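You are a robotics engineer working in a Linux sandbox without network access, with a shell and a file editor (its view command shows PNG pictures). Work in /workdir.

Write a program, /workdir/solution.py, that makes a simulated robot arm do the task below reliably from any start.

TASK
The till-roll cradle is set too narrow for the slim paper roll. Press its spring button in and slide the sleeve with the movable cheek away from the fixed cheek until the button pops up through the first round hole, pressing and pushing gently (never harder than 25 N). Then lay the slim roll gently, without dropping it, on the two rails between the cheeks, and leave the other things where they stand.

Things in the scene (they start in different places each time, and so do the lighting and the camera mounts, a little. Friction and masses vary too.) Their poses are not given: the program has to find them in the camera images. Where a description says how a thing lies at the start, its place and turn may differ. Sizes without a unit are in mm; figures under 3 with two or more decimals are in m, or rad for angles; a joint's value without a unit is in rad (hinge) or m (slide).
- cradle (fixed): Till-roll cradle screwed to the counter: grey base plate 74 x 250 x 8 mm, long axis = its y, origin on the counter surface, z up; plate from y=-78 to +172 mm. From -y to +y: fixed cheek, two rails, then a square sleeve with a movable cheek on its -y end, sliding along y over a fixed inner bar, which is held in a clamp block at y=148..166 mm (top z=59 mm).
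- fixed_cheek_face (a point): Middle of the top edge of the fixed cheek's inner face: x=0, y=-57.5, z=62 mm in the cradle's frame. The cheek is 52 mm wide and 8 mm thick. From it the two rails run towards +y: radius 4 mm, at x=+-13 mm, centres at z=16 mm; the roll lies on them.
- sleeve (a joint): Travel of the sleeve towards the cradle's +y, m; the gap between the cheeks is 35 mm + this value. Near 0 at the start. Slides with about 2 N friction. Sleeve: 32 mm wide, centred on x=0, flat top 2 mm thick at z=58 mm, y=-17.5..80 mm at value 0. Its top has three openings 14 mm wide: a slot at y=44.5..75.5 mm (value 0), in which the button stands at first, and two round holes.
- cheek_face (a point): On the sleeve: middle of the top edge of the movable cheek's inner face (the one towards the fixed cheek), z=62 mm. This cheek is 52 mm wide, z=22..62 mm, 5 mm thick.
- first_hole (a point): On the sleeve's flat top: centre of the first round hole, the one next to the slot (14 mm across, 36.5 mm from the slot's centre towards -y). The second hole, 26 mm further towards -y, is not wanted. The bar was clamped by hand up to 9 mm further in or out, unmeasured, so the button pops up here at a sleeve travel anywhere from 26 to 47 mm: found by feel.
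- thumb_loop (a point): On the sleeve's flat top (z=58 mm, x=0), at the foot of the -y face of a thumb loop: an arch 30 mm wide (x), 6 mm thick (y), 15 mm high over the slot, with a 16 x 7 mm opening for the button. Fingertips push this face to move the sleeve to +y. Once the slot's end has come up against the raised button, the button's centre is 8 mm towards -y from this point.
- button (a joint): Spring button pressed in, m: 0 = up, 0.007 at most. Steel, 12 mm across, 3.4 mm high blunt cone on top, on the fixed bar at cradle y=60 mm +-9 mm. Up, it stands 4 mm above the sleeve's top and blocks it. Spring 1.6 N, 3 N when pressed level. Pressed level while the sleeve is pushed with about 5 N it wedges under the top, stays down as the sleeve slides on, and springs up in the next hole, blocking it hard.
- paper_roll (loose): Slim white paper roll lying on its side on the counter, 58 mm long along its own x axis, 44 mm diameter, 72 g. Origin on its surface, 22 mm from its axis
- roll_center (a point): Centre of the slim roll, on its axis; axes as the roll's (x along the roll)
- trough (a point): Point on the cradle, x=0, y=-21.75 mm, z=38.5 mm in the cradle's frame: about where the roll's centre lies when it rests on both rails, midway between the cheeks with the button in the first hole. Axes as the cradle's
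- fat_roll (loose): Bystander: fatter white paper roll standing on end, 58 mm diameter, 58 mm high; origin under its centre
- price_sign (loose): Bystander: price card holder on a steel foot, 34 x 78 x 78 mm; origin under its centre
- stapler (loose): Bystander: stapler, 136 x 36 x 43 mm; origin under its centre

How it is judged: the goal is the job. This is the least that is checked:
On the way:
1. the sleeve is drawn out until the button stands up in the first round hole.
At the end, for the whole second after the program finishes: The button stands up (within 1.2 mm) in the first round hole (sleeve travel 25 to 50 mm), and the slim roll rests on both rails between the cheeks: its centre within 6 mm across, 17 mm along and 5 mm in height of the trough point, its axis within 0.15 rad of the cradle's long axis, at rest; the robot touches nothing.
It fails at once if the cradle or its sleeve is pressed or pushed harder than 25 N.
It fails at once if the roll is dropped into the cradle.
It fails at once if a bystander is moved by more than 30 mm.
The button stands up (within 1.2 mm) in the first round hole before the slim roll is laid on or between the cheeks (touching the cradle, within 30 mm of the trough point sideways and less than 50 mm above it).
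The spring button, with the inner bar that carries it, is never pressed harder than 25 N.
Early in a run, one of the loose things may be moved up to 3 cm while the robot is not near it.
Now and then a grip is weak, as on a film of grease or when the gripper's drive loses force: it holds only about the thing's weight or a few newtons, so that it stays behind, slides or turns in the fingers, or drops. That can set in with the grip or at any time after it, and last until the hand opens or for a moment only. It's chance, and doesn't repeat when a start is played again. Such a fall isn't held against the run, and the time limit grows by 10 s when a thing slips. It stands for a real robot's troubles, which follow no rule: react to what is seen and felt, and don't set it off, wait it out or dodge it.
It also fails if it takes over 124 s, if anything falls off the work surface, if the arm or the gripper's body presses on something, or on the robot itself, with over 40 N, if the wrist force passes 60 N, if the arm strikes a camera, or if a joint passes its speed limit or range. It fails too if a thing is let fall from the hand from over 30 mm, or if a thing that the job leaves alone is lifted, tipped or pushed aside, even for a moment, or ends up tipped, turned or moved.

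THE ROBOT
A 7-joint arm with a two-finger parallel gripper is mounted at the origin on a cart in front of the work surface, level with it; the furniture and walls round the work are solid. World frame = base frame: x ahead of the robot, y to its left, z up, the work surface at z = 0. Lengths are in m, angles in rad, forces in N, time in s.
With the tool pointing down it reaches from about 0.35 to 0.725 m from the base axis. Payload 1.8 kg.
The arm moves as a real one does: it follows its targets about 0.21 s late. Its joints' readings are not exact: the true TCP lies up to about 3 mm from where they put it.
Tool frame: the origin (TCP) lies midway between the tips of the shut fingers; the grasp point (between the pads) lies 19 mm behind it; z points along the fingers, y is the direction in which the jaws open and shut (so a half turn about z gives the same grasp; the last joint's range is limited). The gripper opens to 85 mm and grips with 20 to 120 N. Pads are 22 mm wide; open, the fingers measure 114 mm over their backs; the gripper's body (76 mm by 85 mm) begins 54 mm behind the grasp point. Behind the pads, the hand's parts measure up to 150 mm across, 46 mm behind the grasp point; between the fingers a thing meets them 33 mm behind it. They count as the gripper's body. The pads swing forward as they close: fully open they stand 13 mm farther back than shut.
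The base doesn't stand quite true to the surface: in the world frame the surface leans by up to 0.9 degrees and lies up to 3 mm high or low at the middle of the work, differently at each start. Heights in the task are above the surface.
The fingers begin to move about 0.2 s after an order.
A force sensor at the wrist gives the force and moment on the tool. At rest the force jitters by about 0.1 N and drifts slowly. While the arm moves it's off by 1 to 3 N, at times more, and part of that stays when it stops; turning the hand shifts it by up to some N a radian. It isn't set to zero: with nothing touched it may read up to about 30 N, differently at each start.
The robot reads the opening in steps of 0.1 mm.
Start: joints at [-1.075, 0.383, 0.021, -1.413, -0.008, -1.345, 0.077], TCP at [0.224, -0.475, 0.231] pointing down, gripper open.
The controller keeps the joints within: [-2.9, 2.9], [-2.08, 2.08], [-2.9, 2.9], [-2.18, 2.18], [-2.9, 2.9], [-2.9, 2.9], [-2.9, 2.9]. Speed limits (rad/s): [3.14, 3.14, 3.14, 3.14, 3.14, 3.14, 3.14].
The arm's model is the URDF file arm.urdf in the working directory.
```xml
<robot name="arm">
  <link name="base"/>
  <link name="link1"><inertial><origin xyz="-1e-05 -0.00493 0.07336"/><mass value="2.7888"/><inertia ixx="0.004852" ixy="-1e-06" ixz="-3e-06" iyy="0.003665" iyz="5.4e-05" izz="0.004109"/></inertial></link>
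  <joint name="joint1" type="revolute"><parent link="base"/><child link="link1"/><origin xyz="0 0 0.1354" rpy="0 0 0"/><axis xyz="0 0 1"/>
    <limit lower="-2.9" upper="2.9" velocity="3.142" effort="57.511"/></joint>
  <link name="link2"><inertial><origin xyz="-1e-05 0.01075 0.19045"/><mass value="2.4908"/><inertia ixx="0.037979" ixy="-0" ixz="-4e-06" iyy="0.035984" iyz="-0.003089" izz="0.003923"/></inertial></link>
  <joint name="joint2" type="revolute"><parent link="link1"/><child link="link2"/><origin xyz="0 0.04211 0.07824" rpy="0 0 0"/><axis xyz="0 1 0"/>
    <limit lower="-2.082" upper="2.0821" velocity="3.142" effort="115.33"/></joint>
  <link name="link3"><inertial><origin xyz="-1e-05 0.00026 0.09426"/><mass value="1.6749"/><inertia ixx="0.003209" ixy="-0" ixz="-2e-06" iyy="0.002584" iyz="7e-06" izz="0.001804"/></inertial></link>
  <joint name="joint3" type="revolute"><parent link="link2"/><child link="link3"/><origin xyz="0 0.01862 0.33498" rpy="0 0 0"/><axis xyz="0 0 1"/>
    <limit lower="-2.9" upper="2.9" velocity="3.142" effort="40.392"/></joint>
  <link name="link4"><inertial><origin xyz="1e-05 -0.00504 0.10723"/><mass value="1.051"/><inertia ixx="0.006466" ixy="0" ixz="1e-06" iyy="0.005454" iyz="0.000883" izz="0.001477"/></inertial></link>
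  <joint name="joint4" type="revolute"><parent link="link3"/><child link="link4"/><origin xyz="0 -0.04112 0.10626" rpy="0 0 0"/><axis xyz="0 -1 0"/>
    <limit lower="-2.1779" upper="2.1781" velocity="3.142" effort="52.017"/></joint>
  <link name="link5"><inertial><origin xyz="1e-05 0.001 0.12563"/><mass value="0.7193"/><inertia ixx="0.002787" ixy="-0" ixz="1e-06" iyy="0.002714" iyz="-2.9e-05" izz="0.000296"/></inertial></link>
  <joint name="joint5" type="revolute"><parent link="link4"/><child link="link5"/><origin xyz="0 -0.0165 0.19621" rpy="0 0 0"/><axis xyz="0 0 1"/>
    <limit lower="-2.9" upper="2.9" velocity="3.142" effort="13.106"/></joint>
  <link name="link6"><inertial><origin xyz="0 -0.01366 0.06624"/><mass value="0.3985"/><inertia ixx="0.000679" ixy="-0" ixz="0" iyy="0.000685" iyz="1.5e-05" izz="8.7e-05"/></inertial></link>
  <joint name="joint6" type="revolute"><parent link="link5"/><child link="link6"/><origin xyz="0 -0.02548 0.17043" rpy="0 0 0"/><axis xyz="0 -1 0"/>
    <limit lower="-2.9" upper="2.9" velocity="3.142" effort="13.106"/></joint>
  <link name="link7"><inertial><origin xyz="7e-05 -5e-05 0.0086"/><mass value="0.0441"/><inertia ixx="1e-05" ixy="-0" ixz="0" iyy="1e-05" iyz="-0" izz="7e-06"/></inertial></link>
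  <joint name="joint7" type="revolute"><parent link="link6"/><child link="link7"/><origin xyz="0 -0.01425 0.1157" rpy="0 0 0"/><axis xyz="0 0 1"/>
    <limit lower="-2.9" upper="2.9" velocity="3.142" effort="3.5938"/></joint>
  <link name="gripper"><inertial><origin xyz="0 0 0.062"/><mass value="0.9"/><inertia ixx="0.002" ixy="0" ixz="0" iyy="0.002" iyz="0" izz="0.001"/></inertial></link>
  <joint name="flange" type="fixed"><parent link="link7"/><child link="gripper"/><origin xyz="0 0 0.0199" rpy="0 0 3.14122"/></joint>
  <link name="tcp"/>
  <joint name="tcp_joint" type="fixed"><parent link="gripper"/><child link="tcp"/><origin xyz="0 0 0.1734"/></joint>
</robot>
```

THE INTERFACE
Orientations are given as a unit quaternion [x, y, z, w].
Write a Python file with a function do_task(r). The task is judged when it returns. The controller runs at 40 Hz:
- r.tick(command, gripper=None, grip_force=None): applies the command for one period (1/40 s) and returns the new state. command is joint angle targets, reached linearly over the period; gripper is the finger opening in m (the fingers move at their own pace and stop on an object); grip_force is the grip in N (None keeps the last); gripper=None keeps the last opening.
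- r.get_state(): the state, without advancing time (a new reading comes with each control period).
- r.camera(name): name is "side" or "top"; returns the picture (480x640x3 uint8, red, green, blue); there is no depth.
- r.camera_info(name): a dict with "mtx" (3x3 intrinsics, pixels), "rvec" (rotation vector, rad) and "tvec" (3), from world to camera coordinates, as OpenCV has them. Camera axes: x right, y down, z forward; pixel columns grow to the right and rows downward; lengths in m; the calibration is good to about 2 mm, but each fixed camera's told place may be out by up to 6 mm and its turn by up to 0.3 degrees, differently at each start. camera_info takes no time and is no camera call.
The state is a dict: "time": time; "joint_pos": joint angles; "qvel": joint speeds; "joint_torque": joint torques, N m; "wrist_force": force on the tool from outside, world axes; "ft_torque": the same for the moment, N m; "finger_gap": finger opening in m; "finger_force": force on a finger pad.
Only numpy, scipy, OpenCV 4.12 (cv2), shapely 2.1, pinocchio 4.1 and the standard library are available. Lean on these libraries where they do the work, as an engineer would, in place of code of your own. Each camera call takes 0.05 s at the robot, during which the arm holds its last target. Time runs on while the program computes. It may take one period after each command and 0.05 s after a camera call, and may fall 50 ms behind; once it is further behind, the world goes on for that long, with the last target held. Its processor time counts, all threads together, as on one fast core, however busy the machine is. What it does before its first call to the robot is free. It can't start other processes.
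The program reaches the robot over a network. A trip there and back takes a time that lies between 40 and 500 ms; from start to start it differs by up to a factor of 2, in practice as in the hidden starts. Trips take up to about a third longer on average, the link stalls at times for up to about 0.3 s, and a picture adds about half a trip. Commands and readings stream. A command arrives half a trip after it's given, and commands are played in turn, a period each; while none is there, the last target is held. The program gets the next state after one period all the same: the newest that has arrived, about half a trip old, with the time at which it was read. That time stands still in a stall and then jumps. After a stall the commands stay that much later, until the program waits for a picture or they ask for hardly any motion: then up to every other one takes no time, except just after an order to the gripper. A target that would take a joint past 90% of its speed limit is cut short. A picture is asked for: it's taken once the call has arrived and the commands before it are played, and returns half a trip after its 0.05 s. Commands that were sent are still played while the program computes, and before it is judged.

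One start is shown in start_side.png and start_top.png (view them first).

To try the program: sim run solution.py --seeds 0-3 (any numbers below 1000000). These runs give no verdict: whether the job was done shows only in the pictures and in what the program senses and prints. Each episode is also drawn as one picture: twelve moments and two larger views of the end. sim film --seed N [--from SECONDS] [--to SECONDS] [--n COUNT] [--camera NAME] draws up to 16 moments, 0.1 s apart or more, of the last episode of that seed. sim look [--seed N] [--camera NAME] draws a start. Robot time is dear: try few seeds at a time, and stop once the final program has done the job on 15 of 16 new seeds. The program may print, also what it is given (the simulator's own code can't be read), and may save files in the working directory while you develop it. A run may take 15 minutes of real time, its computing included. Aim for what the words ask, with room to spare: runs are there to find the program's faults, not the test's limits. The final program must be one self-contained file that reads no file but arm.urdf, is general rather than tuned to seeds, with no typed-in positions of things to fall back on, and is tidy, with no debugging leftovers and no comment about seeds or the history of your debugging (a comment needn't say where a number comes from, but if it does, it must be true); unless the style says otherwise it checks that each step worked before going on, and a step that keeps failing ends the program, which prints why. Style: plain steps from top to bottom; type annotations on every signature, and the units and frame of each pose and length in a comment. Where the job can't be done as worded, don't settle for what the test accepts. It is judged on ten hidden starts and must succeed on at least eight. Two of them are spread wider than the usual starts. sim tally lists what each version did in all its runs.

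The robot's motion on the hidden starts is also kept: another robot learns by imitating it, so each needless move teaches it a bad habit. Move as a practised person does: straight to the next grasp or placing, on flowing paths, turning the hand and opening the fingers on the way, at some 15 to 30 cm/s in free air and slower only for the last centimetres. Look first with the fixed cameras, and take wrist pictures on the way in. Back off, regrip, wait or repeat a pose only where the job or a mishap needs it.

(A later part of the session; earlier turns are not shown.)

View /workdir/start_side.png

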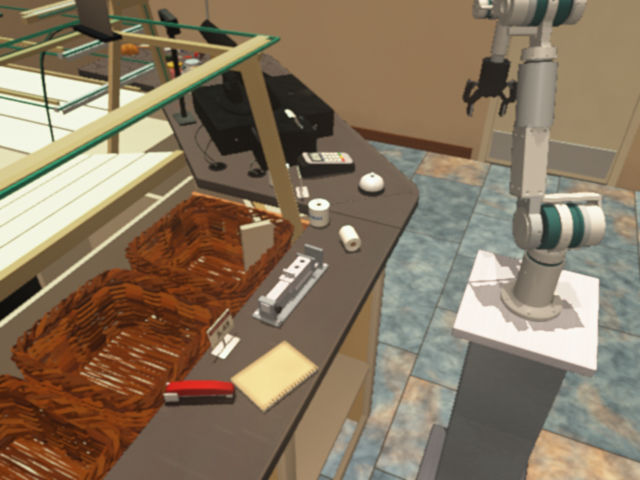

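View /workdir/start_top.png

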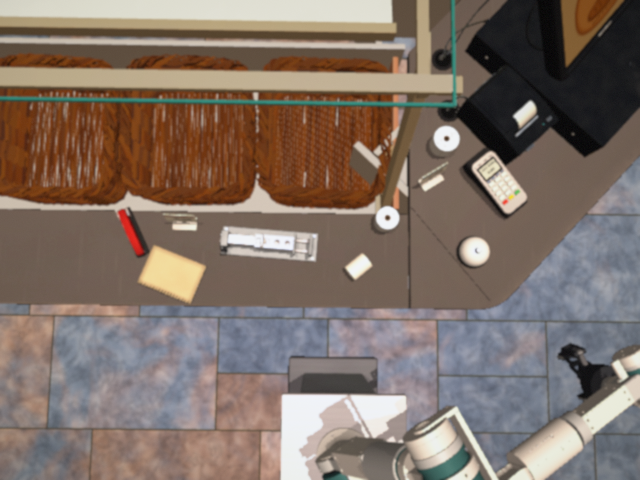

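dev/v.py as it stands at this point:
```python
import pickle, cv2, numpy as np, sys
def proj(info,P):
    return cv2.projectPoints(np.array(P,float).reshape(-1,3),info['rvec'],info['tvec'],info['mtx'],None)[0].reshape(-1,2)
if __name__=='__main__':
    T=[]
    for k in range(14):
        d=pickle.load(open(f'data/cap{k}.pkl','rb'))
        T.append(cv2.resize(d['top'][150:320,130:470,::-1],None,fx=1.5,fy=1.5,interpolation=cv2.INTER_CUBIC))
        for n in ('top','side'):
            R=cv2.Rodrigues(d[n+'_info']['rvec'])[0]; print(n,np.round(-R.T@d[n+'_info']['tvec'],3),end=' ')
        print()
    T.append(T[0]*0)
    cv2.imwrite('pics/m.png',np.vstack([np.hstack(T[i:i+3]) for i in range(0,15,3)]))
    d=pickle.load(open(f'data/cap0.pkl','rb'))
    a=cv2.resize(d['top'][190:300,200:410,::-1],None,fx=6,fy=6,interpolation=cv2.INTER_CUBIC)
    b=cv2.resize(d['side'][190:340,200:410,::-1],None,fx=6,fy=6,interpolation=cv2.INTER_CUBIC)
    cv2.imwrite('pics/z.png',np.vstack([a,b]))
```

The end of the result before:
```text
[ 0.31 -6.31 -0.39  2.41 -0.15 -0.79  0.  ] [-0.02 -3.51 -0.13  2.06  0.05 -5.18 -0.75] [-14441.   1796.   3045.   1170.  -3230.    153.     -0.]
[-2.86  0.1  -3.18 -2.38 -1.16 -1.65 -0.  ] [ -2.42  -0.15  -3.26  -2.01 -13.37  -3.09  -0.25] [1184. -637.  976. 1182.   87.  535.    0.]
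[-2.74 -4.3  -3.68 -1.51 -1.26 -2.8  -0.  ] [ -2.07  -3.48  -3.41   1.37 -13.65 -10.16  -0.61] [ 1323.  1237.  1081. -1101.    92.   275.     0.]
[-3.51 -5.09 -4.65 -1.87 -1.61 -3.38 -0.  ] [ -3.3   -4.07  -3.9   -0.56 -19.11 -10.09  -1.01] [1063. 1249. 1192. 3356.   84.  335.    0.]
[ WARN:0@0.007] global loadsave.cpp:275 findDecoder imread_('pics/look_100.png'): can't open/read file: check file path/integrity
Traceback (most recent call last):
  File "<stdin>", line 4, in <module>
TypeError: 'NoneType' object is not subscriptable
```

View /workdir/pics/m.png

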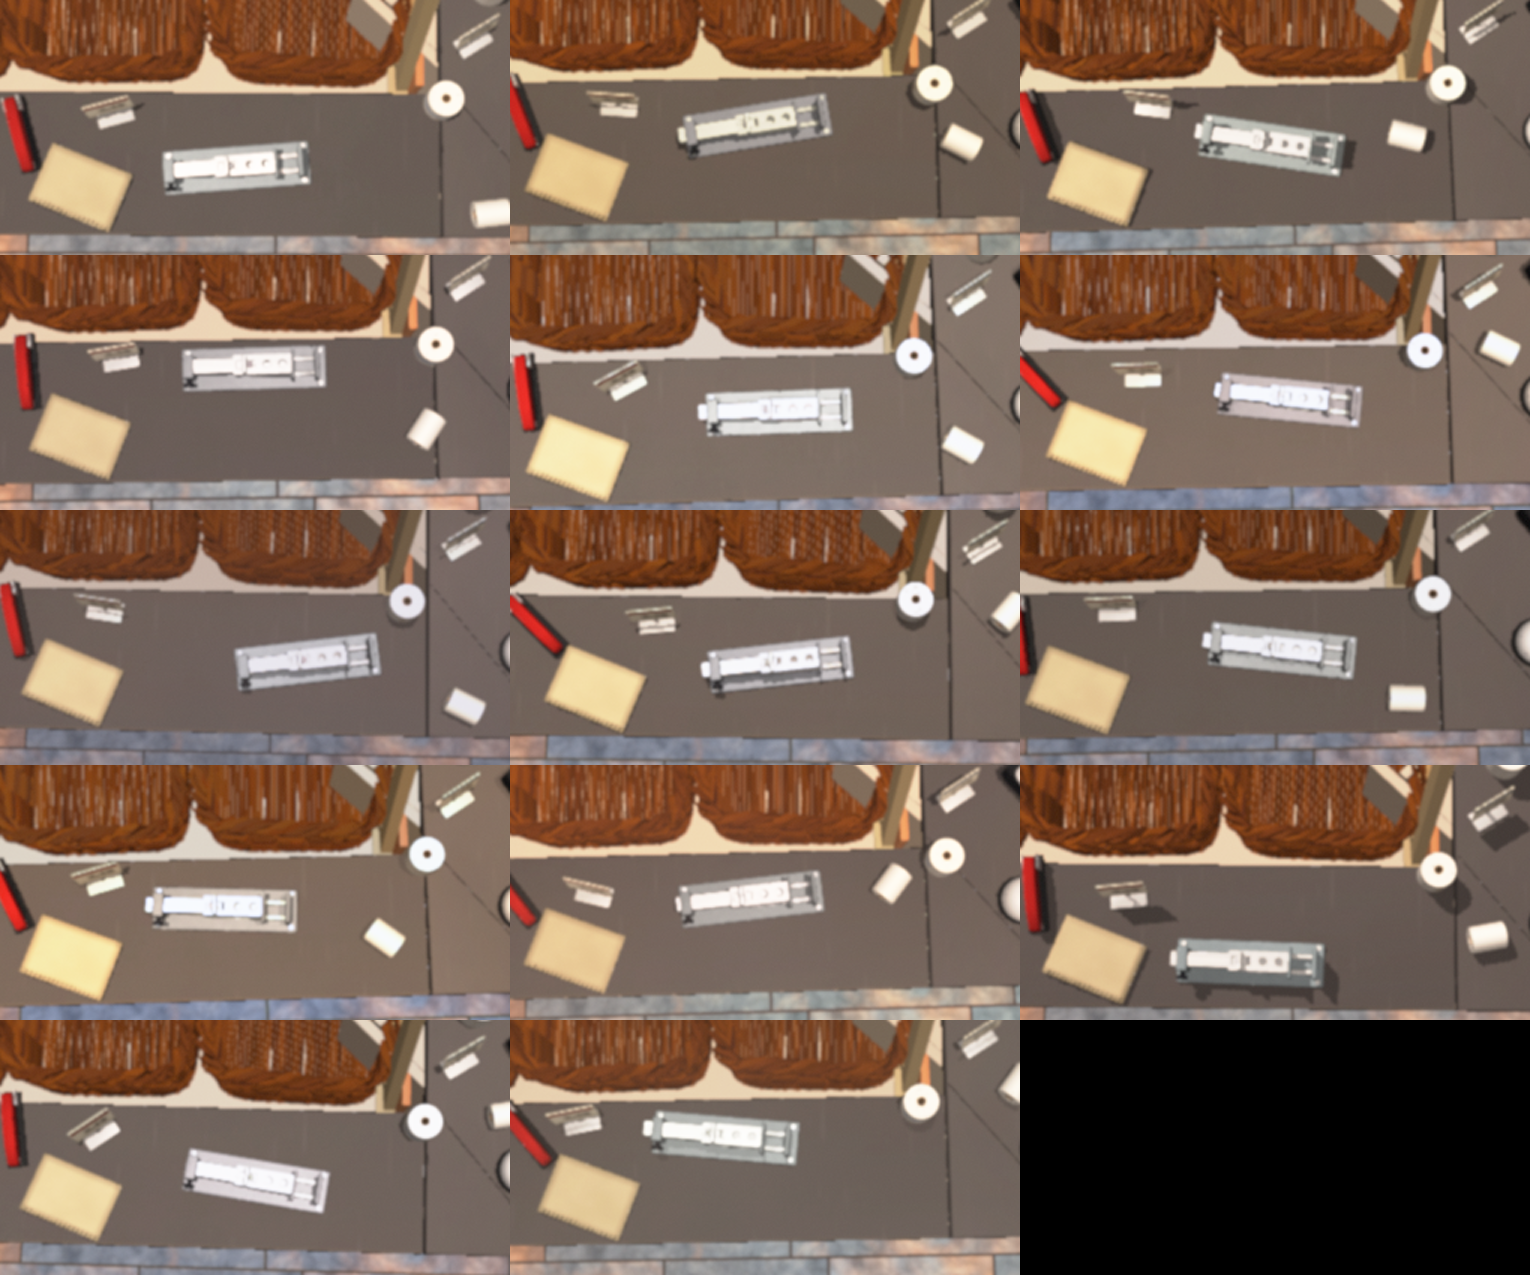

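```bash
cd /workdir; ls pics | tr '\n' ' '; python - <<'E'
import cv2,numpy as np,glob,re
T=[]
fs=sorted(glob.glob('pics/look_*.png'),key=lambda f:int(re.findall(r'\d+',f)[0]))[-48:]
for s,f in enumerate(fs):
    a=cv2.imread(f)[130:330,200:530].copy(); cv2.putText(a,str(s+100),(2,14),0,.5,(255,255,0)); T.append(a)
cv2.imwrite('pics/m.png',np.vstack([np.hstack(T[i:i+6]) for i in range(0,48,6)]))
E
```

View /workdir/pics/m.png

```text
film_15_0.png film_16_0.png look_1.png look_10.png look_11.png look_12.png look_13.png look_14.png look_15.png look_16.png look_17.png look_18.png look_19.png look_2.png look_20.png look_21.png look_22.png look_23.png look_24.png look_25.png look_26.png look_27.png look_28.png look_29.png look_3.png look_30.png look_31.png look_32.png look_33.png look_34.png look_35.png look_36.png look_37.png look_38.png look_39.png look_4.png look_40.png look_41.png look_42.png look_43.png look_44.png look_45.png look_46.png look_47.png look_48.png look_49.png look_5.png look_50.png look_6.png look_7.png look_8.png look_9.png m.png p.png z.png z2.png
```

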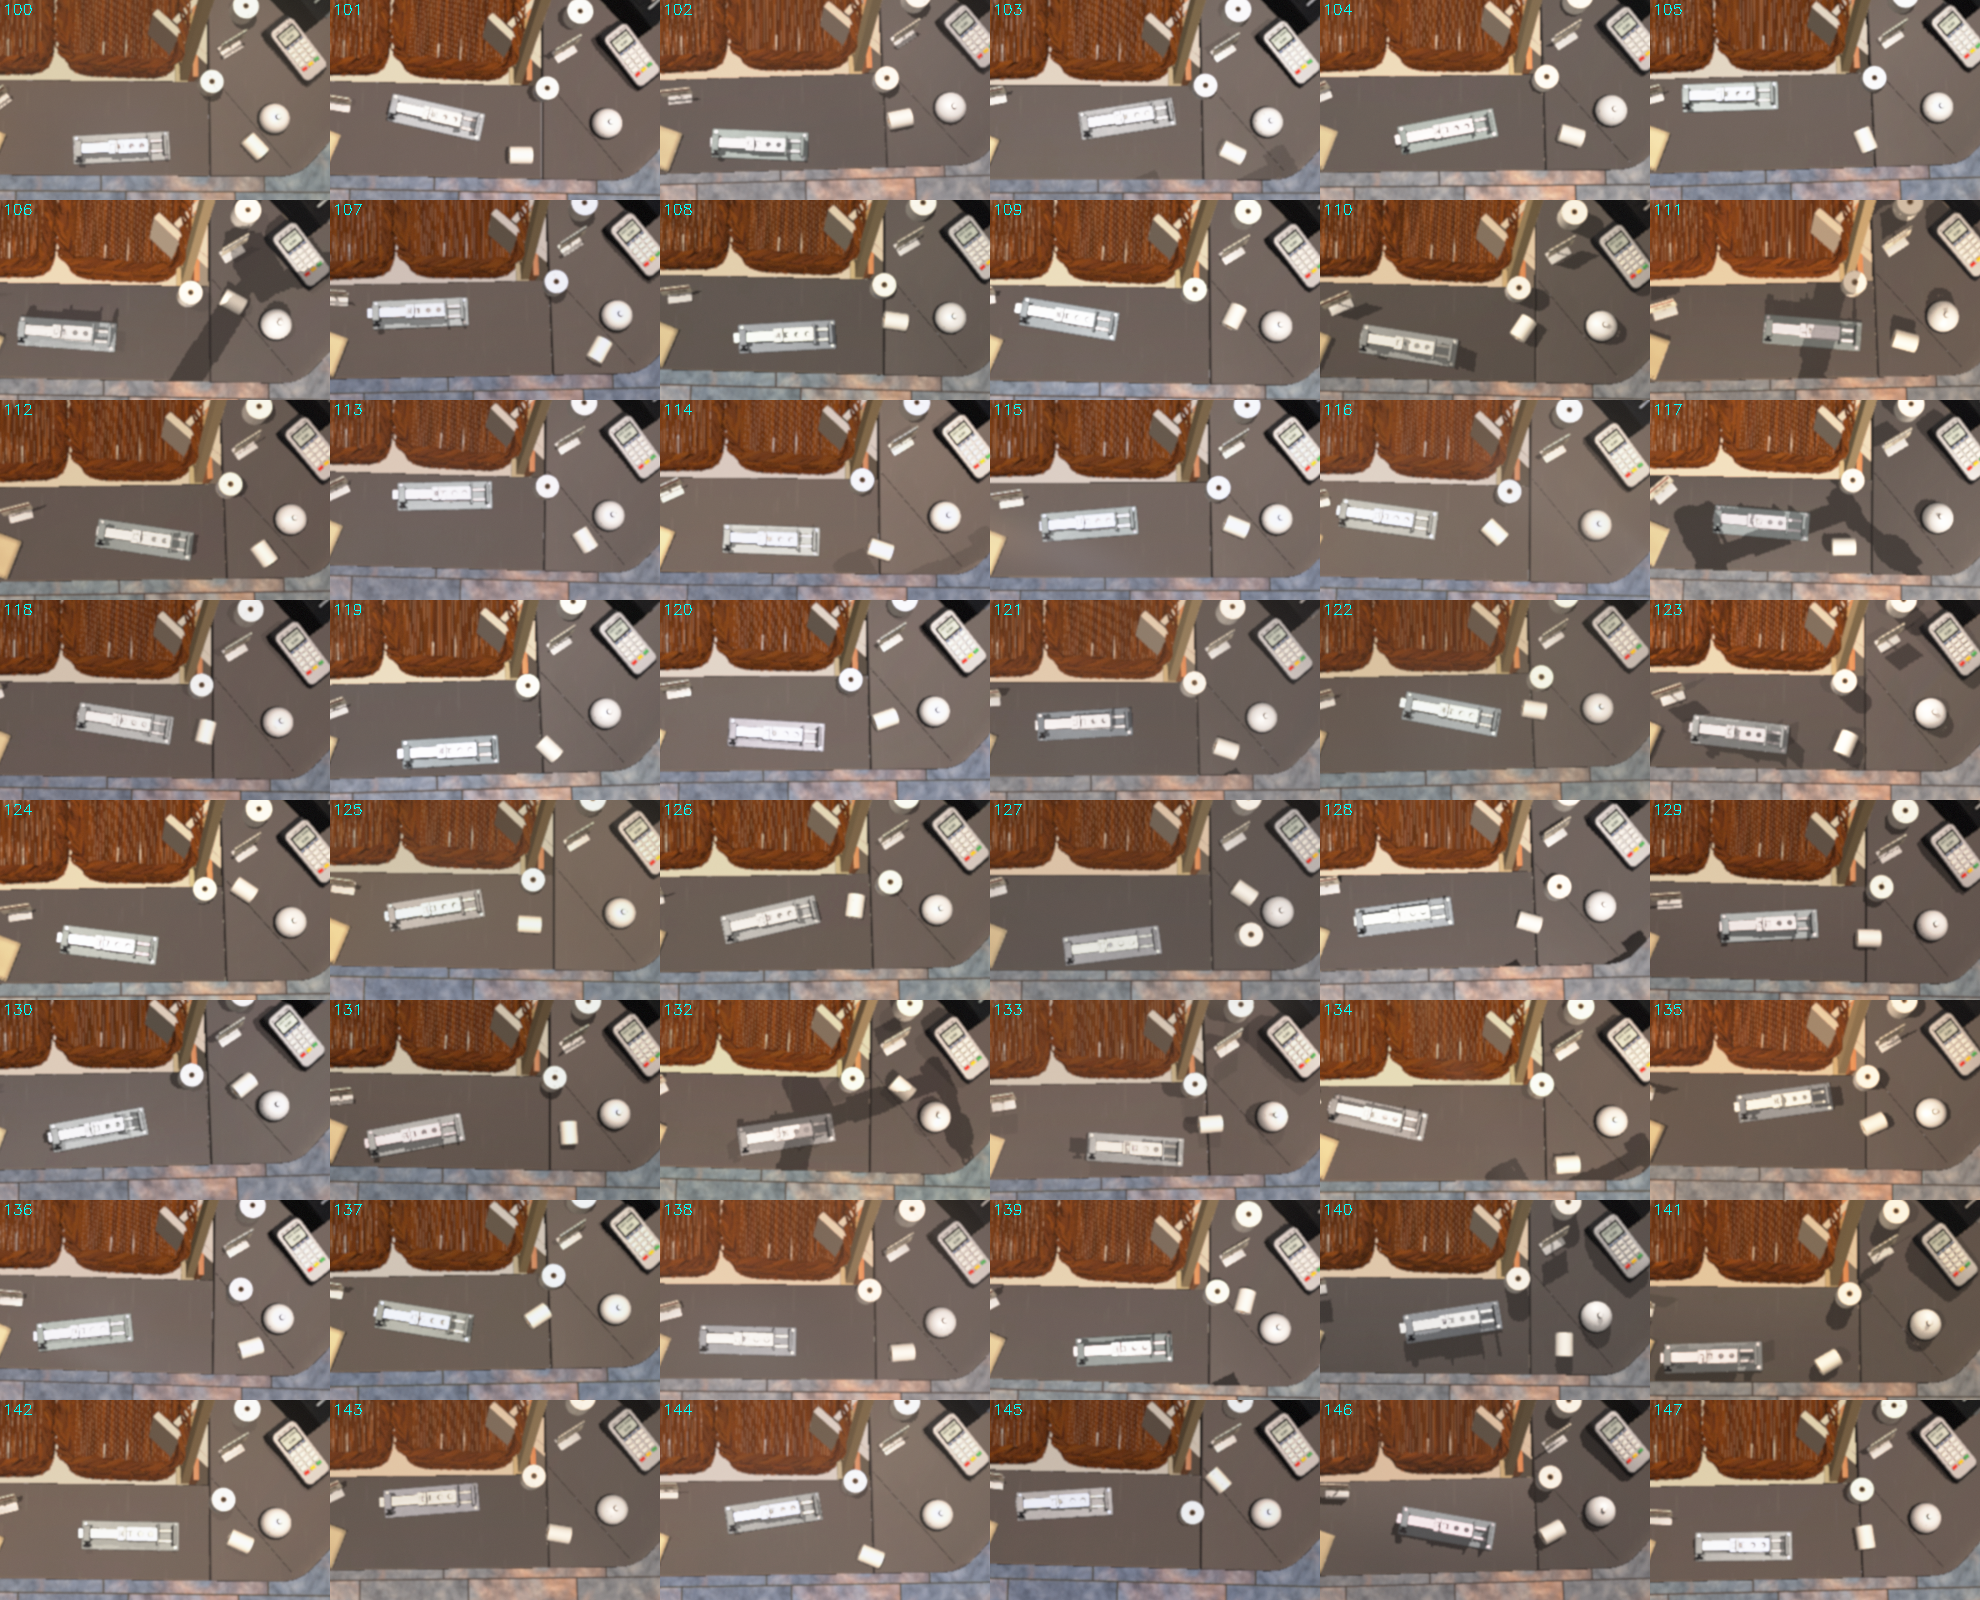

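```bash
cd /workdir; cat > dev/vz.py <<'E'
from __future__ import annotations
from dataclasses import dataclass, replace
from typing import Any, Callable, NamedTuple
import cv2, numpy as np
from scipy.spatial.transform import Rotation
Array = np.ndarray
MM = 1e-3
def turn(axis, angle): return Rotation.from_euler(axis, angle).as_matrix()
class Pose(NamedTuple):
    pos: Array
    rot: Array
    def at(self, x, y, z): return self.pos + self.rot @ (x, y, z)
@dataclass
class View:
    grey: Array; mtx: Array; rot: Array; eye: Array
    def project(self, points):
        seen = (points - self.eye) @ self.rot.T @ self.mtx.T
        return seen[..., :2] / seen[..., 2:]
def mkview(img, info):
    R=cv2.Rodrigues(info['rvec'])[0]
    return View(img.astype(np.float32).mean(axis=2), info['mtx'], R, -R.T@np.ravel(info['tvec']))
class Face(NamedTuple):
    paint: str; corners: Array; normal: Array
def prism(name, outline, axis, span):
    """outline counter-clockwise in the two axes after `axis`"""
    outline=np.array(outline,float)
    def lift(flat, level): return np.roll(np.c_[np.full(len(flat), level), flat], axis, axis=1)
    low, high = lift(outline, span[0])*MM, lift(outline, span[1])*MM
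    along=np.eye(3)[axis]
    faces=[(low,-along),(high,along)]
    for i in range(len(outline)):
        n=np.cross(low[i]-low[i-1],along); faces.append((np.array([low[i-1],low[i],high[i],high[i-1]]),n/np.linalg.norm(n)))
    return [Face(f"{name}{np.round(n*1.3).astype(int)}",c,n) for c,n in faces]
def box(name,x,y,z): return prism(name,[(x[0],y[0]),(x[1],y[0]),(x[1],y[1]),(x[0],y[1])],2,z)
def circle(a,b,r,n=16):
    t=(np.arange(n)+.5)*2*np.pi/n; return np.c_[a+r*np.cos(t),b+r*np.sin(t)]
def spot(name,outline,axis,level,side=1):
    return [prism(name,outline,axis,(level,level))[1 if side>0 else 0]]
CD=dict(sx=30,sy0=-70,sy1=164,sr=4.5,ry=30,sz=26,bw=13.5,bz=29,bt=55.5,cw=20,be=172,kx0=-33,kx1=-24,kr=7,kz=42,hr=6)
def cradle_model(s=0,b=0,D=CD):
    F=box('plate',(-37,37),(-78,172),(0,8))
    for x in (-D['sx'],D['sx']):
        for y in (D['sy0'],D['sy1']): F+=spot('screw',circle(x,y,D['sr'],8),2,10)
    F+=box('plate',(-26,26),(-65.5,-57.5),(8,62))
    for x in (13,-13): F+=box('rail',(x-3.3,x+3.3),(-57.5,D['ry']),(13,19))
    F+=box('plate',(-26,26),(-22.5+s,-17.5+s),(22,62))
    F+=box('steel',(-16,16),(-17.5+s,80+s),(D['sz'],58))
    for y in (23.5,-2.5): F+=spot('hole',circle(0,y+s,D['hr'],8),2,58)
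    F+=spot('slot',[(-7,46+s),(7,46+s),(7,74+s),(-7,74+s)],2,58)
    F+=box('steel',(-15,15),(58.5+s,64.5+s),(58,73))
    w=D['bw']
    F+=box('steel',(-w,w),(80+s,148),(D['bz'],D['bt']))
    F+=box('plate',(-D['cw'],D['cw']),(148,166),(8,59))
    F+=box('steel',(-w,w),(166,max(166.01,D['be']+b)),(D['bz'],D['bt']))
    F+=prism('knob',circle(157,D['kz'],D['kr'],8),0,(D['kx0'],D['kx1']))
    return F
def roll_model():
    F=prism('paper',circle(0,0,22),0,(-29,29))
    return F+spot('core',circle(0,0,6,8),0,29)+spot('core',circle(0,0,6,8),0,-29,-1)
FINE=4; BLUR=0.85
def draw(view,scene,corner,size,paints):
    canvas=np.zeros((size[1]*FINE,size[0]*FINE),np.uint8)
    for faces,pose in scene:
        eye=(view.eye-pose.pos)@pose.rot
        shown=[f for f in faces if (eye-f.corners[0])@f.normal>0]
        pix=view.project(np.vstack([f.corners for f in shown])@pose.rot.T+pose.pos)
        pix=np.round(((pix-corner+.5)*FINE-.5)*16).astype(np.int32); k=0
        for f in shown:
            cv2.fillConvexPoly(canvas,pix[k:k+len(f.corners)],paints.setdefault(f.paint,len(paints)+1),cv2.LINE_8,4); k+=len(f.corners)
    return canvas
def soften(canvas,shades):
    fine=np.asarray(shades,np.float32)[canvas]
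    return cv2.GaussianBlur(cv2.resize(fine,None,fx=1/FINE,fy=1/FINE,interpolation=cv2.INTER_AREA),(0,0),BLUR)
def detail(grey,sig=2.5):
    lg=np.log(np.maximum(grey,0)+30); return lg-cv2.GaussianBlur(lg,(0,0),sig)
def fit(view,scene,guess,steps,rounds=8,dbg=None,prior=None,grow=7,sig=2.5):
    """scene(x)[-1] is the thing looked for"""
    x=np.array(guess,float); steps=np.array(steps,float); faces,pose=scene(x)[-1]
    pix=view.project(np.vstack([f.corners for f in faces])@pose.rot.T+pose.pos)
    corner=np.maximum(pix.min(0)-9,0).astype(int); far=(pix.max(0)+10).astype(int)
    grey=view.grey[corner[1]:far[1],corner[0]:far[0]]; size=grey.shape[::-1]; target=detail(grey,sig); paints={}
    for _ in range(rounds):
        canvas=draw(view,scene(x),corner,size,paints); n=len(paints)+1
        own=draw(view,scene(x)[-1:],corner,size,paints)[FINE//2::FINE,FINE//2::FINE]
        near=cv2.dilate(own,np.ones((grow,grow)))>0
        cell=(np.arange(canvas.shape[0])//FINE*size[0])[:,None]+np.arange(canvas.shape[1])//FINE
        cover=np.bincount((cell*n+canvas).ravel(),minlength=grey.size*n).reshape(*grey.shape,n).astype(np.float32)/FINE**2
        cover=cv2.GaussianBlur(cover,(0,0),BLUR)[near]
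        shades=np.full(256,grey[near].mean())
        shades[:n]+=np.linalg.solve(cover.T@cover+0.2*np.eye(n),cover.T@(grey[near]-shades[0]))
        def look(x): return detail(soften(draw(view,scene(x),corner,size,paints),shades),sig)[near]
        now=look(x); miss=target[near]-now
        jac=np.stack([(look(x+d)-look(x-d))/2 for d in np.diag(steps)],1)
        w=1/(1+(miss/0.06)**2)
        H=jac.T@(jac*w[:,None])+1e-5*np.eye(len(x)); g=jac.T@(w*miss)
        move=np.clip(1.5*np.linalg.solve(H,g),-3,3); x+=move*steps
        if abs(move).max()<0.08: break
    if dbg is not None: dbg.append(np.hstack([grey,soften(draw(view,scene(x),corner,size,paints),shades)*(.6+.4*near)]))
    return x,float(np.corrcoef(target[near],now)[0,1]),np.sum(np.log1p((miss/.06)**2))/len(miss)
CELL=3*MM
def plan_view(view,z):
    xs=np.arange(0.20,0.88,CELL); ys=np.arange(-0.62,0.62,CELL)
    grid=np.stack(np.broadcast_arrays(xs[None,:],ys[:,None],z),-1)
    return grid,cv2.remap(view.grey,view.project(grid).astype(np.float32),None,cv2.INTER_LINEAR,borderMode=cv2.BORDER_REPLICATE)
def search(view,layers,z,yaws,count=1):
    grid,plan=plan_view(view,z); plan=detail(plan,6)
    reach=np.hypot(grid[...,0],grid[...,1]); best=np.full(plan.shape,-1.); at=np.zeros(plan.shape)
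    half=int(np.linalg.norm(layers[0][0],axis=1).max()*MM/CELL)+4
    for yaw in yaws:
        t=np.full((2*half+1,)*2,90,np.uint8)
        for outline,shade in layers:
            cv2.fillConvexPoly(t,np.round((np.array(outline)@turn('z',yaw)[:2,:2].T*MM/CELL+half)*16).astype(np.int32),shade,cv2.LINE_AA,4)
        mask=cv2.dilate((t!=90).astype(np.uint8),np.ones((7,7))).astype(np.float32)
        t=detail(cv2.GaussianBlur(t.astype(np.float32),(0,0),.8),6); t=(t-t[mask>0].mean())*mask
        s=cv2.filter2D(plan,-1,t/np.linalg.norm(t))/np.sqrt(np.maximum(cv2.filter2D(plan**2,-1,mask)-cv2.filter2D(plan,-1,mask)**2/mask.sum(),0)+1e-3*mask.sum())
        at[s>best]=yaw; best=np.maximum(best,s)
    best[(reach<.33)|(reach>.76)|(grid[...,0]<.3)]=-1
    peaks=np.argwhere((best==cv2.dilate(best,np.ones((15,15))))&(best>0.2)); peaks=sorted(map(tuple,peaks),key=lambda p:-best[p])[:count]
    return [(grid[p],at[p],best[p]) for p in peaks]
def rect(x,y): return np.array([(x[0],y[0]),(x[1],y[0]),(x[1],y[1]),(x[0],y[1])],float)
CR=[(rect((-37,37),(-125,125)),160),(rect((-15,15),(-64,101)),245),(circle(-27,110,7),30)]
RL=[(rect((-29,29),(-22,22)),240)]
FAT=[(circle(0,0,29),240),(circle(0,0,6),90)]
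BELL=[(circle(0,0,39),240)]
E
cat > dev/t1.py <<'E'
import sys; sys.path.insert(0,'dev')
from vz import *; import pickle,glob,re,time
cv2.setNumThreads(1)
caps=[pickle.load(open(f'data/cap{k}.pkl','rb')) for k in range(14)]
V=[(k,mkview(d['top'],d['top_info'])) for k,d in enumerate(caps)]+[(97+i,mkview(cv2.imread(f'pics/look_{i}.png'),caps[0]['top_info'])) for i in range(3,51)]
if __name__=='__main__':
  dbg=[];RM=roll_model()
  for k,v in V:
    t=time.process_time(); c=search(v,CR,.03,np.arange(-np.pi,np.pi,np.pi/24),2); t1=time.process_time()
    p,yaw,sc=c[0]; o=p-turn('z',yaw)[:,1]*.047
    x,m,_=fit(v,lambda x:[(cradle_model(0,x[3]),Pose(np.r_[x[:2],0],turn('z',x[2])))],[*o[:2],yaw,0],[MM,MM,.01,2],14); t2=time.process_time()
    r=search(v,RL,.022,np.arange(0,np.pi,np.pi/12),3)
    rr=[fit(v,lambda x:[(RM,Pose(np.r_[x[:2],.022],turn('z',x[2])))],[*p[:2],a],[MM,MM,.05]) for p,a,_ in r]
    f=search(v,FAT,.058,[0],3); b=search(v,BELL,.02,[0],2)
    print(k,'%.2f/%.2f yaw %.2f fit'%(sc,c[1][2],yaw),np.round(x,3),'%.2f'%m,'roll',np.round([a[2] for a in r],2),np.round([a[1] for a in rr],2),np.round(rr[0][0],3),'fat',np.round([a[2] for a in f],2),np.round([a[2] for a in b],2),'t %.2f %.2f %.2f'%(t1-t,t2-t1,time.process_time()-t2))
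E
OMP_NUM_THREADS=1 python dev/t1.py
```

```text
0 0.53/0.41 yaw 0.13 fit [  0.494   0.137   0.08  -13.774] 0.79 roll [0.83 0.72 0.67] [0.99 0.32 0.5 ] [ 0.414 -0.247  1.684] fat [0.93 0.62 0.6 ] [0.82 0.54] t 0.47 0.48 0.25
1 0.55/0.36 yaw 0.13 fit [0.537 0.102 0.144 4.264] 0.81 roll [0.88 0.73 0.64] [0.9  0.32 0.23] [ 0.494 -0.197  1.075] fat [0.96 0.74 0.62] [0.79 0.52] t 0.47 0.49 0.25
2 0.49/0.39 yaw -0.13 fit [ 0.508  0.101 -0.179  4.425] 0.79 roll [0.88 0.71 0.65] [0.95 0.38 0.55] [ 0.524 -0.087  1.287] fat [0.89 0.69 0.66] [0.77 0.53] t 0.48 0.51 0.26
3 0.57/0.37 yaw -0.00 fit [  0.566   0.094   0.017 -13.323] 0.87 roll [0.86 0.71 0.68] [0.96 0.37 0.42] [ 0.454 -0.153  2.552] fat [0.95 0.68 0.6 ] [0.79 0.47] t 0.46 0.55 0.26
4 0.56/0.38 yaw -0.00 fit [5.140e-01 6.000e-02 4.000e-03 8.254e+00] 0.91 roll [0.87 0.67 0.63] [0.91 0.4  0.52] [ 0.448 -0.201  1.026] fat [0.92 0.67 0.64] [0.77 0.52] t 0.48 0.45 0.26
5 0.59/0.39 yaw -0.13 fit [ 0.515  0.066 -0.119  0.772] 0.84 roll [0.86 0.69 0.63] [0.87 0.4  0.22] [ 0.601 -0.252  1.092] fat [0.89 0.74 0.62] [0.72 0.5 ] t 0.47 0.30 0.26
6 0.62/0.39 yaw 0.13 fit [ 5.040e-01 -8.000e-03  1.380e-01 -8.066e+00] 0.87 roll [0.85 0.7  0.68] [0.96 0.38 0.62] [ 0.425 -0.231  1.13 ] fat [0.92 0.76 0.61] [0.77 0.46] t 0.49 0.37 0.27
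7 0.55/0.37 yaw 0.13 fit [0.51  0.083 0.121 7.679] 0.81 roll [0.85 0.63 0.63] [0.91 0.33 0.22] [ 0.598 -0.268  2.425] fat [0.81 0.73 0.63] [0.77 0.51] t 0.49 0.36 0.26
8 0.60/0.41 yaw -0.13 fit [ 0.509  0.057 -0.12   6.19 ] 0.90 roll [0.85 0.69 0.65] [0.99 0.39 0.21] [ 0.43  -0.104  1.532] fat [0.93 0.76 0.63] [0.75 0.49] t 0.48 0.50 0.25
9 0.47/0.37 yaw -0.13 fit [ 0.524  0.135 -0.052  5.833] 0.84 roll [0.88 0.69 0.64] [0.99 0.22 0.59] [ 0.47  -0.092  0.909] fat [0.92 0.68 0.65] [0.78 0.5 ] t 0.48 0.57 0.25
10 0.57/0.45 yaw 0.13 fit [ 0.539  0.098  0.089 -0.15 ] 0.87 roll [0.88 0.71 0.65] [0.97 0.35 0.69] [ 0.553 -0.101  2.465] fat [0.93 0.69 0.62] [0.79 0.5 ] t 0.49 0.43 0.26
11 0.63/0.45 yaw -0.00 fit [ 0.437  0.136 -0.027  3.37 ] 0.78 roll [0.83 0.72 0.7 ] [0.94 0.67 0.31] [ 0.485 -0.217  1.747] fat [0.92 0.66 0.59] [0.83 0.49] t 0.47 0.49 0.26
12 0.64/0.39 yaw -0.13 fit [ 0.483  0.087 -0.144 -9.002] 0.90 roll [0.86 0.7  0.64] [0.95 0.36 0.55] [ 0.617 -0.304  1.747] fat [0.95 0.73 0.63] [0.78 0.53] t 0.46 0.35 0.26
13 0.59/0.43 yaw -0.13 fit [ 0.55   0.17  -0.106  8.008] 0.88 roll [0.84 0.72 0.66] [0.97 0.37 0.71] [ 0.635 -0.288  2.487] fat [0.92 0.71 0.59] [0.8 0.5] t 0.48 0.43 0.26
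100 0.55/0.39 yaw -0.00 fit [  0.452   0.05    0.052 -13.375] 0.81 roll [0.85 0.72 0.69] [0.93 0.35 0.56] [ 0.455 -0.241  0.739] fat [0.92 0.79 0.61] [0.7  0.49] t 0.48 0.43 0.26
101 0.52/0.43 yaw -0.26 fit [  0.518   0.094  -0.221 -13.01 ] 0.80 roll [0.85 0.72 0.67] [0.93 0.35 0.26] [ 0.431 -0.077  1.569] fat [0.94 0.79 0.65] [0.69 0.54] t 0.47 0.91 0.25
102 0.52/0.46 yaw -0.00 fit [ 0.455  0.106 -0.038 -4.172] 0.69 roll [0.84 0.72 0.7 ] [0.9  0.32 0.54] [ 0.523 -0.205  1.771] fat [0.94 0.69 0.58] [0.8  0.49] t 0.47 0.61 0.25
103 0.59/0.41 yaw 0.13 fit [ 0.533  0.011  0.161 -8.204] 0.85 roll [0.87 0.71 0.63] [0.98 0.35 0.24] [ 0.439 -0.209  1.119] fat [0.93 0.74 0.63] [0.72 0.5 ] t 0.47 0.64 0.26
104 0.53/0.48 yaw 0.13 fit [0.501 0.036 0.195 7.994] 0.86 roll [0.91 0.72 0.63] [0.95 0.3  0.56] [ 0.481 -0.233  1.285] fat [0.95 0.65 0.63] [0.85 0.5 ] t 0.47 0.63 0.25
105 0.48/0.36 yaw -0.00 fit [  0.583   0.157   0.033 -13.533] 0.84 roll [0.84 0.7  0.68] [0.95 0.37 0.53] [ 0.471 -0.143  0.386] fat [0.93 0.74 0.6 ] [0.74 0.49] t 0.48 0.42 0.25
106 0.60/0.46 yaw -0.13 fit [ 0.483  0.189 -0.069 -8.082] 0.78 roll [0.85 0.69 0.69] [0.86 0.35 0.68] [ 0.568 -0.191  1.039] fat [0.86 0.66 0.63] [0.83 0.5 ] t 0.48 0.72 0.26
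107 0.54/0.39 yaw -0.00 fit [0.541 0.132 0.045 3.925] 0.82 roll [0.87 0.72 0.7 ] [0.95 0.46 0.68] [ 0.444 -0.279  2.606] fat [0.94 0.75 0.65] [0.76 0.52] t 0.46 0.41 0.25
108 0.48/0.42 yaw -0.00 fit [0.481 0.036 0.054 8.516] 0.82 roll [0.84 0.71 0.71] [0.94 0.33 0.58] [ 0.518 -0.193  1.428] fat [0.93 0.7  0.62] [0.79 0.51] t 0.47 0.61 0.25
109 0.54/0.41 yaw -0.13 fit [ 0.517  0.16  -0.166 10.178] 0.86 roll [0.85 0.67 0.66] [0.97 0.32 0.59] [ 0.529 -0.217  2.664] fat [0.91 0.7  0.61] [0.78 0.53] t 0.45 0.48 0.25
110 0.61/0.48 yaw -0.13 fit [  0.447   0.135  -0.158 -12.281] 0.79 roll [0.87 0.73 0.68] [0.94 0.72 0.32] [ 0.5   -0.111  2.539] fat [0.87 0.67 0.63] [0.82 0.48] t 0.46 0.47 0.24
111 0.59/0.46 yaw -0.13 fit [  0.485  -0.054  -0.085 -11.25 ] 0.86 roll [0.93 0.8  0.72] [0.95 0.83 0.71] [ 0.467 -0.242  1.305] fat [0.66 0.66 0.59] [0.89 0.5 ] t 0.45 0.46 0.23
112 0.63/0.49 yaw -0.13 fit [ 4.650e-01 -7.000e-03 -1.440e-01 -8.154e+00] 0.83 roll [0.88 0.72 0.71] [0.98 0.36 0.74] [ 0.437 -0.265  0.617] fat [0.93 0.7  0.64] [0.8  0.51] t 0.44 0.53 0.24
113 0.53/0.39 yaw -0.00 fit [0.586 0.068 0.023 5.541] 0.85 roll [0.85 0.7  0.68] [0.97 0.4  0.46] [ 0.472 -0.244  0.553] fat [0.95 0.79 0.62] [0.7  0.51] t 0.44 0.52 0.24
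114 0.57/0.38 yaw -0.00 fit [  0.468   0.076  -0.035 -12.622] 0.85 roll [0.86 0.67 0.66] [0.96 0.35 0.56] [ 0.446 -0.154  1.249] fat [0.89 0.7  0.61] [0.75 0.49] t 0.44 0.33 0.24
115 0.53/0.44 yaw 0.13 fit [ 0.515  0.107  0.084 -1.656] 0.85 roll [0.84 0.7  0.63] [0.98 0.2  0.63] [ 0.506 -0.221  1.191] fat [0.94 0.69 0.63] [0.76 0.48] t 0.46 0.35 0.24
116 0.61/0.41 yaw -0.13 fit [ 0.517  0.188 -0.138  1.911] 0.87 roll [0.87 0.68 0.66] [0.95 0.41 0.22] [ 0.489 -0.037  0.803] fat [0.91 0.78 0.61] [0.74 0.5 ] t 0.46 0.21 0.24
117 0.53/0.42 yaw -0.13 fit [  0.51    0.078  -0.084 -11.688] 0.73 roll [0.84 0.7  0.68] [0.9  0.75 0.35] [ 0.454 -0.085  1.577] fat [0.86 0.72 0.6 ] [0.79 0.5 ] t 0.45 0.66 0.25
118 0.61/0.43 yaw -0.13 fit [ 0.506  0.044 -0.157 -9.782] 0.83 roll [0.83 0.71 0.66] [0.96 0.37 0.28] [ 0.49  -0.117  2.885] fat [0.92 0.77 0.61] [0.72 0.47] t 0.45 0.47 0.24
119 0.53/0.45 yaw 0.13 fit [0.443 0.053 0.063 7.027] 0.85 roll [0.87 0.7  0.65] [0.93 0.35 0.66] [ 0.446 -0.149  0.807] fat [0.9  0.73 0.62] [0.74 0.49] t 0.44 0.53 0.25
120 0.49/0.42 yaw -0.00 fit [  0.481   0.065  -0.056 -13.392] 0.87 roll [0.86 0.69 0.69] [0.91 0.35 0.57] [ 0.523 -0.167  1.909] fat [0.9  0.74 0.64] [0.73 0.49] t 0.45 0.54 0.23
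121 0.50/0.48 yaw -0.00 fit [ 0.515  0.118  0.065 -2.377] 0.76 roll [0.83 0.72 0.7 ] [0.97 0.4  0.69] [ 0.45  -0.193  1.263] fat [0.91 0.75 0.59] [0.72 0.46] t 0.45 0.87 0.24
122 0.50/0.43 yaw -0.13 fit [ 0.528  0.025 -0.185  7.727] 0.88 roll [0.85 0.71 0.66] [0.98 0.35 0.23] [ 0.548 -0.139  1.41 ] fat [0.95 0.76 0.6 ] [0.76 0.49] t 0.45 0.41 0.24
123 0.68/0.50 yaw -0.13 fit [ 0.479  0.132 -0.115 -0.177] 0.83 roll [0.89 0.7  0.66] [0.97 0.33 0.65] [ 0.461 -0.092  2.733] fat [0.88 0.65 0.63] [0.84 0.53] t 0.45 0.35 0.26
124 0.63/0.43 yaw -0.13 fit [ 0.451  0.083 -0.124  4.051] 0.86 roll [0.85 0.67 0.63] [0.89 0.24 0.19] [ 0.598 -0.217  0.966] fat [0.89 0.73 0.61] [0.78 0.51] t 0.46 0.21 0.24
125 0.55/0.39 yaw 0.13 fit [0.554 0.092 0.164 2.375] 0.84 roll [0.82 0.66 0.65] [0.98 0.41 0.28] [ 0.511 -0.101  1.513] fat [0.88 0.76 0.61] [0.74 0.5 ] t 0.45 0.35 0.25
126 0.58/0.43 yaw 0.26 fit [  0.533   0.08    0.229 -13.757] 0.85 roll [0.86 0.7  0.7 ] [0.98 0.32 0.62] [ 0.557 -0.092  3.   ] fat [0.94 0.7  0.64] [0.78 0.49] t 0.46 0.35 0.26
127 0.73/0.35 yaw 0.13 fit [ 0.462  0.049  0.129 -9.645] 0.89 roll [0.89 0.72 0.65] [0.99 0.36 0.25] [ 0.592 -0.244  0.958] fat [0.95 0.73 0.65] [0.81 0.49] t 0.46 0.49 0.26
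128 0.71/0.49 yaw 0.13 fit [ 0.536  0.147  0.133 -1.402] 0.80 roll [0.88 0.69 0.65] [0.94 0.3  0.35] [ 0.516 -0.127  1.295] fat [0.92 0.69 0.63] [0.78 0.5 ] t 0.47 0.21 0.26
129 0.51/0.41 yaw -0.00 fit [ 0.509  0.056  0.053 -0.792] 0.78 roll [0.86 0.71 0.68] [0.9  0.44 0.52] [ 0.474 -0.149  1.553] fat [0.96 0.78 0.59] [0.76 0.51] t 0.47 0.55 0.26
130 0.52/0.38 yaw 0.13 fit [ 0.505  0.11   0.19  -0.056] 0.80 roll [0.82 0.71 0.66] [0.9  0.37 0.24] [ 0.612 -0.216  2.246] fat [0.92 0.8  0.6 ] [0.7  0.51] t 0.46 0.49 0.26
131 0.53/0.41 yaw 0.13 fit [ 0.489  0.145  0.191 -0.845] 0.77 roll [0.83 0.72 0.67] [0.92 0.34 0.25] [ 0.487 -0.201  0.042] fat [0.91 0.8  0.61] [0.71 0.48] t 0.46 0.50 0.26
132 0.63/0.47 yaw 0.13 fit [  0.492   0.038   0.151 -11.269] 0.79 roll [0.85 0.71 0.68] [0.89 0.75 0.31] [ 0.601 -0.213  0.868] fat [0.87 0.73 0.61] [0.8  0.48] t 0.48 0.42 0.26
133 0.55/0.42 yaw -0.00 fit [ 4.4300e-01 -1.0000e-02 -6.4000e-02 -1.1071e+01] 0.82 roll [0.86 0.72 0.69] [0.95 0.39 0.54] [ 0.511 -0.154  1.656] fat [0.92 0.77 0.63] [0.77 0.49] t 0.47 0.55 0.25
134 0.62/0.44 yaw -0.26 fit [ 0.518  0.215 -0.209 -4.259] 0.80 roll [0.85 0.71 0.64] [0.93 0.38 0.66] [ 0.408 -0.22   1.631] fat [0.93 0.67 0.59] [0.81 0.48] t 0.47 0.42 0.25
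135 0.55/0.42 yaw 0.13 fit [0.574 0.016 0.141 4.688] 0.79 roll [0.83 0.74 0.67] [0.94 0.42 0.65] [ 0.51  -0.164  1.992] fat [0.89 0.71 0.58] [0.75 0.53] t 0.46 0.42 0.25
136 0.61/0.38 yaw 0.13 fit [ 0.494  0.147  0.113 -1.312] 0.82 roll [0.85 0.69 0.65] [0.98 0.42 0.32] [ 0.451 -0.229  1.855] fat [0.95 0.76 0.62] [0.72 0.52] t 0.46 0.35 0.25
137 0.58/0.47 yaw -0.13 fit [ 0.511  0.122 -0.155 -1.311] 0.79 roll [0.86 0.71 0.64] [0.95 0.36 0.63] [ 0.531 -0.123  2.153] fat [0.94 0.72 0.62] [0.77 0.53] t 0.46 0.29 0.25
138 0.66/0.49 yaw -0.00 fit [  0.467   0.137  -0.024 -10.695] 0.84 roll [0.82 0.74 0.72] [0.98 0.75 0.38] [ 0.439 -0.208  1.656] fat [0.92 0.74 0.61] [0.75 0.47] t 0.46 0.63 0.25
139 0.50/0.47 yaw -0.00 fit [0.449 0.018 0.05  2.176] 0.75 roll [0.83 0.71 0.68] [0.97 0.33 0.74] [ 0.569 -0.245  2.865] fat [0.93 0.73 0.61] [0.75 0.47] t 0.47 0.50 0.25
140 0.62/0.47 yaw 0.13 fit [0.523 0.022 0.157 9.151] 0.86 roll [0.89 0.7  0.63] [0.98 0.32 0.6 ] [ 0.458 -0.216 -0.028] fat [0.93 0.67 0.65] [0.85 0.49] t 0.48 0.58 0.27
141 0.65/0.47 yaw -0.00 fit [0.426 0.2   0.032 1.27 ] 0.81 roll [0.88 0.74 0.66] [0.95 0.37 0.58] [ 0.414 -0.047  2.109] fat [0.92 0.68 0.63] [0.83 0.49] t 0.49 0.81 0.26
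142 0.62/0.43 yaw -0.00 fit [ 0.48   0.027 -0.016  6.022] 0.91 roll [0.85 0.69 0.67] [0.98 0.42 0.7 ] [ 0.467 -0.204  1.141] fat [0.97 0.75 0.62] [0.74 0.48] t 0.48 0.37 0.27
143 0.51/0.47 yaw 0.13 fit [0.576 0.104 0.083 2.983] 0.80 roll [0.85 0.72 0.71] [0.97 0.56 0.36] [ 0.487 -0.176  1.399] fat [0.92 0.74 0.62] [0.75 0.52] t 0.48 0.36 0.26
144 0.59/0.39 yaw 0.13 fit [  0.547   0.071   0.158 -13.64 ] 0.80 roll [0.84 0.71 0.68] [0.95 0.39 0.58] [ 0.428 -0.128  1.174] fat [0.91 0.74 0.62] [0.75 0.48] t 0.48 0.51 0.26
145 0.52/0.39 yaw -0.00 fit [  0.566   0.173   0.064 -13.722] 0.86 roll [0.86 0.71 0.67] [0.9  0.41 0.26] [ 0.623 -0.176  0.717] fat [0.95 0.79 0.59] [0.71 0.5 ] t 0.48 0.80 0.27
146 0.50/0.42 yaw -0.13 fit [ 0.492  0.038 -0.172  0.377] 0.71 roll [0.83 0.73 0.71] [0.9  0.33 0.36] [ 0.49  -0.184  2.059] fat [0.97 0.81 0.61] [0.73 0.52] t 0.49 0.64 0.27
147 0.61/0.43 yaw -0.00 fit [ 0.454  0.123  0.015 -8.956] 0.81 roll [0.81 0.71 0.67] [0.89 0.35 0.56] [ 0.477 -0.14   0.142] fat [0.94 0.78 0.6 ] [0.73 0.52] t 0.49 0.44 0.26
```

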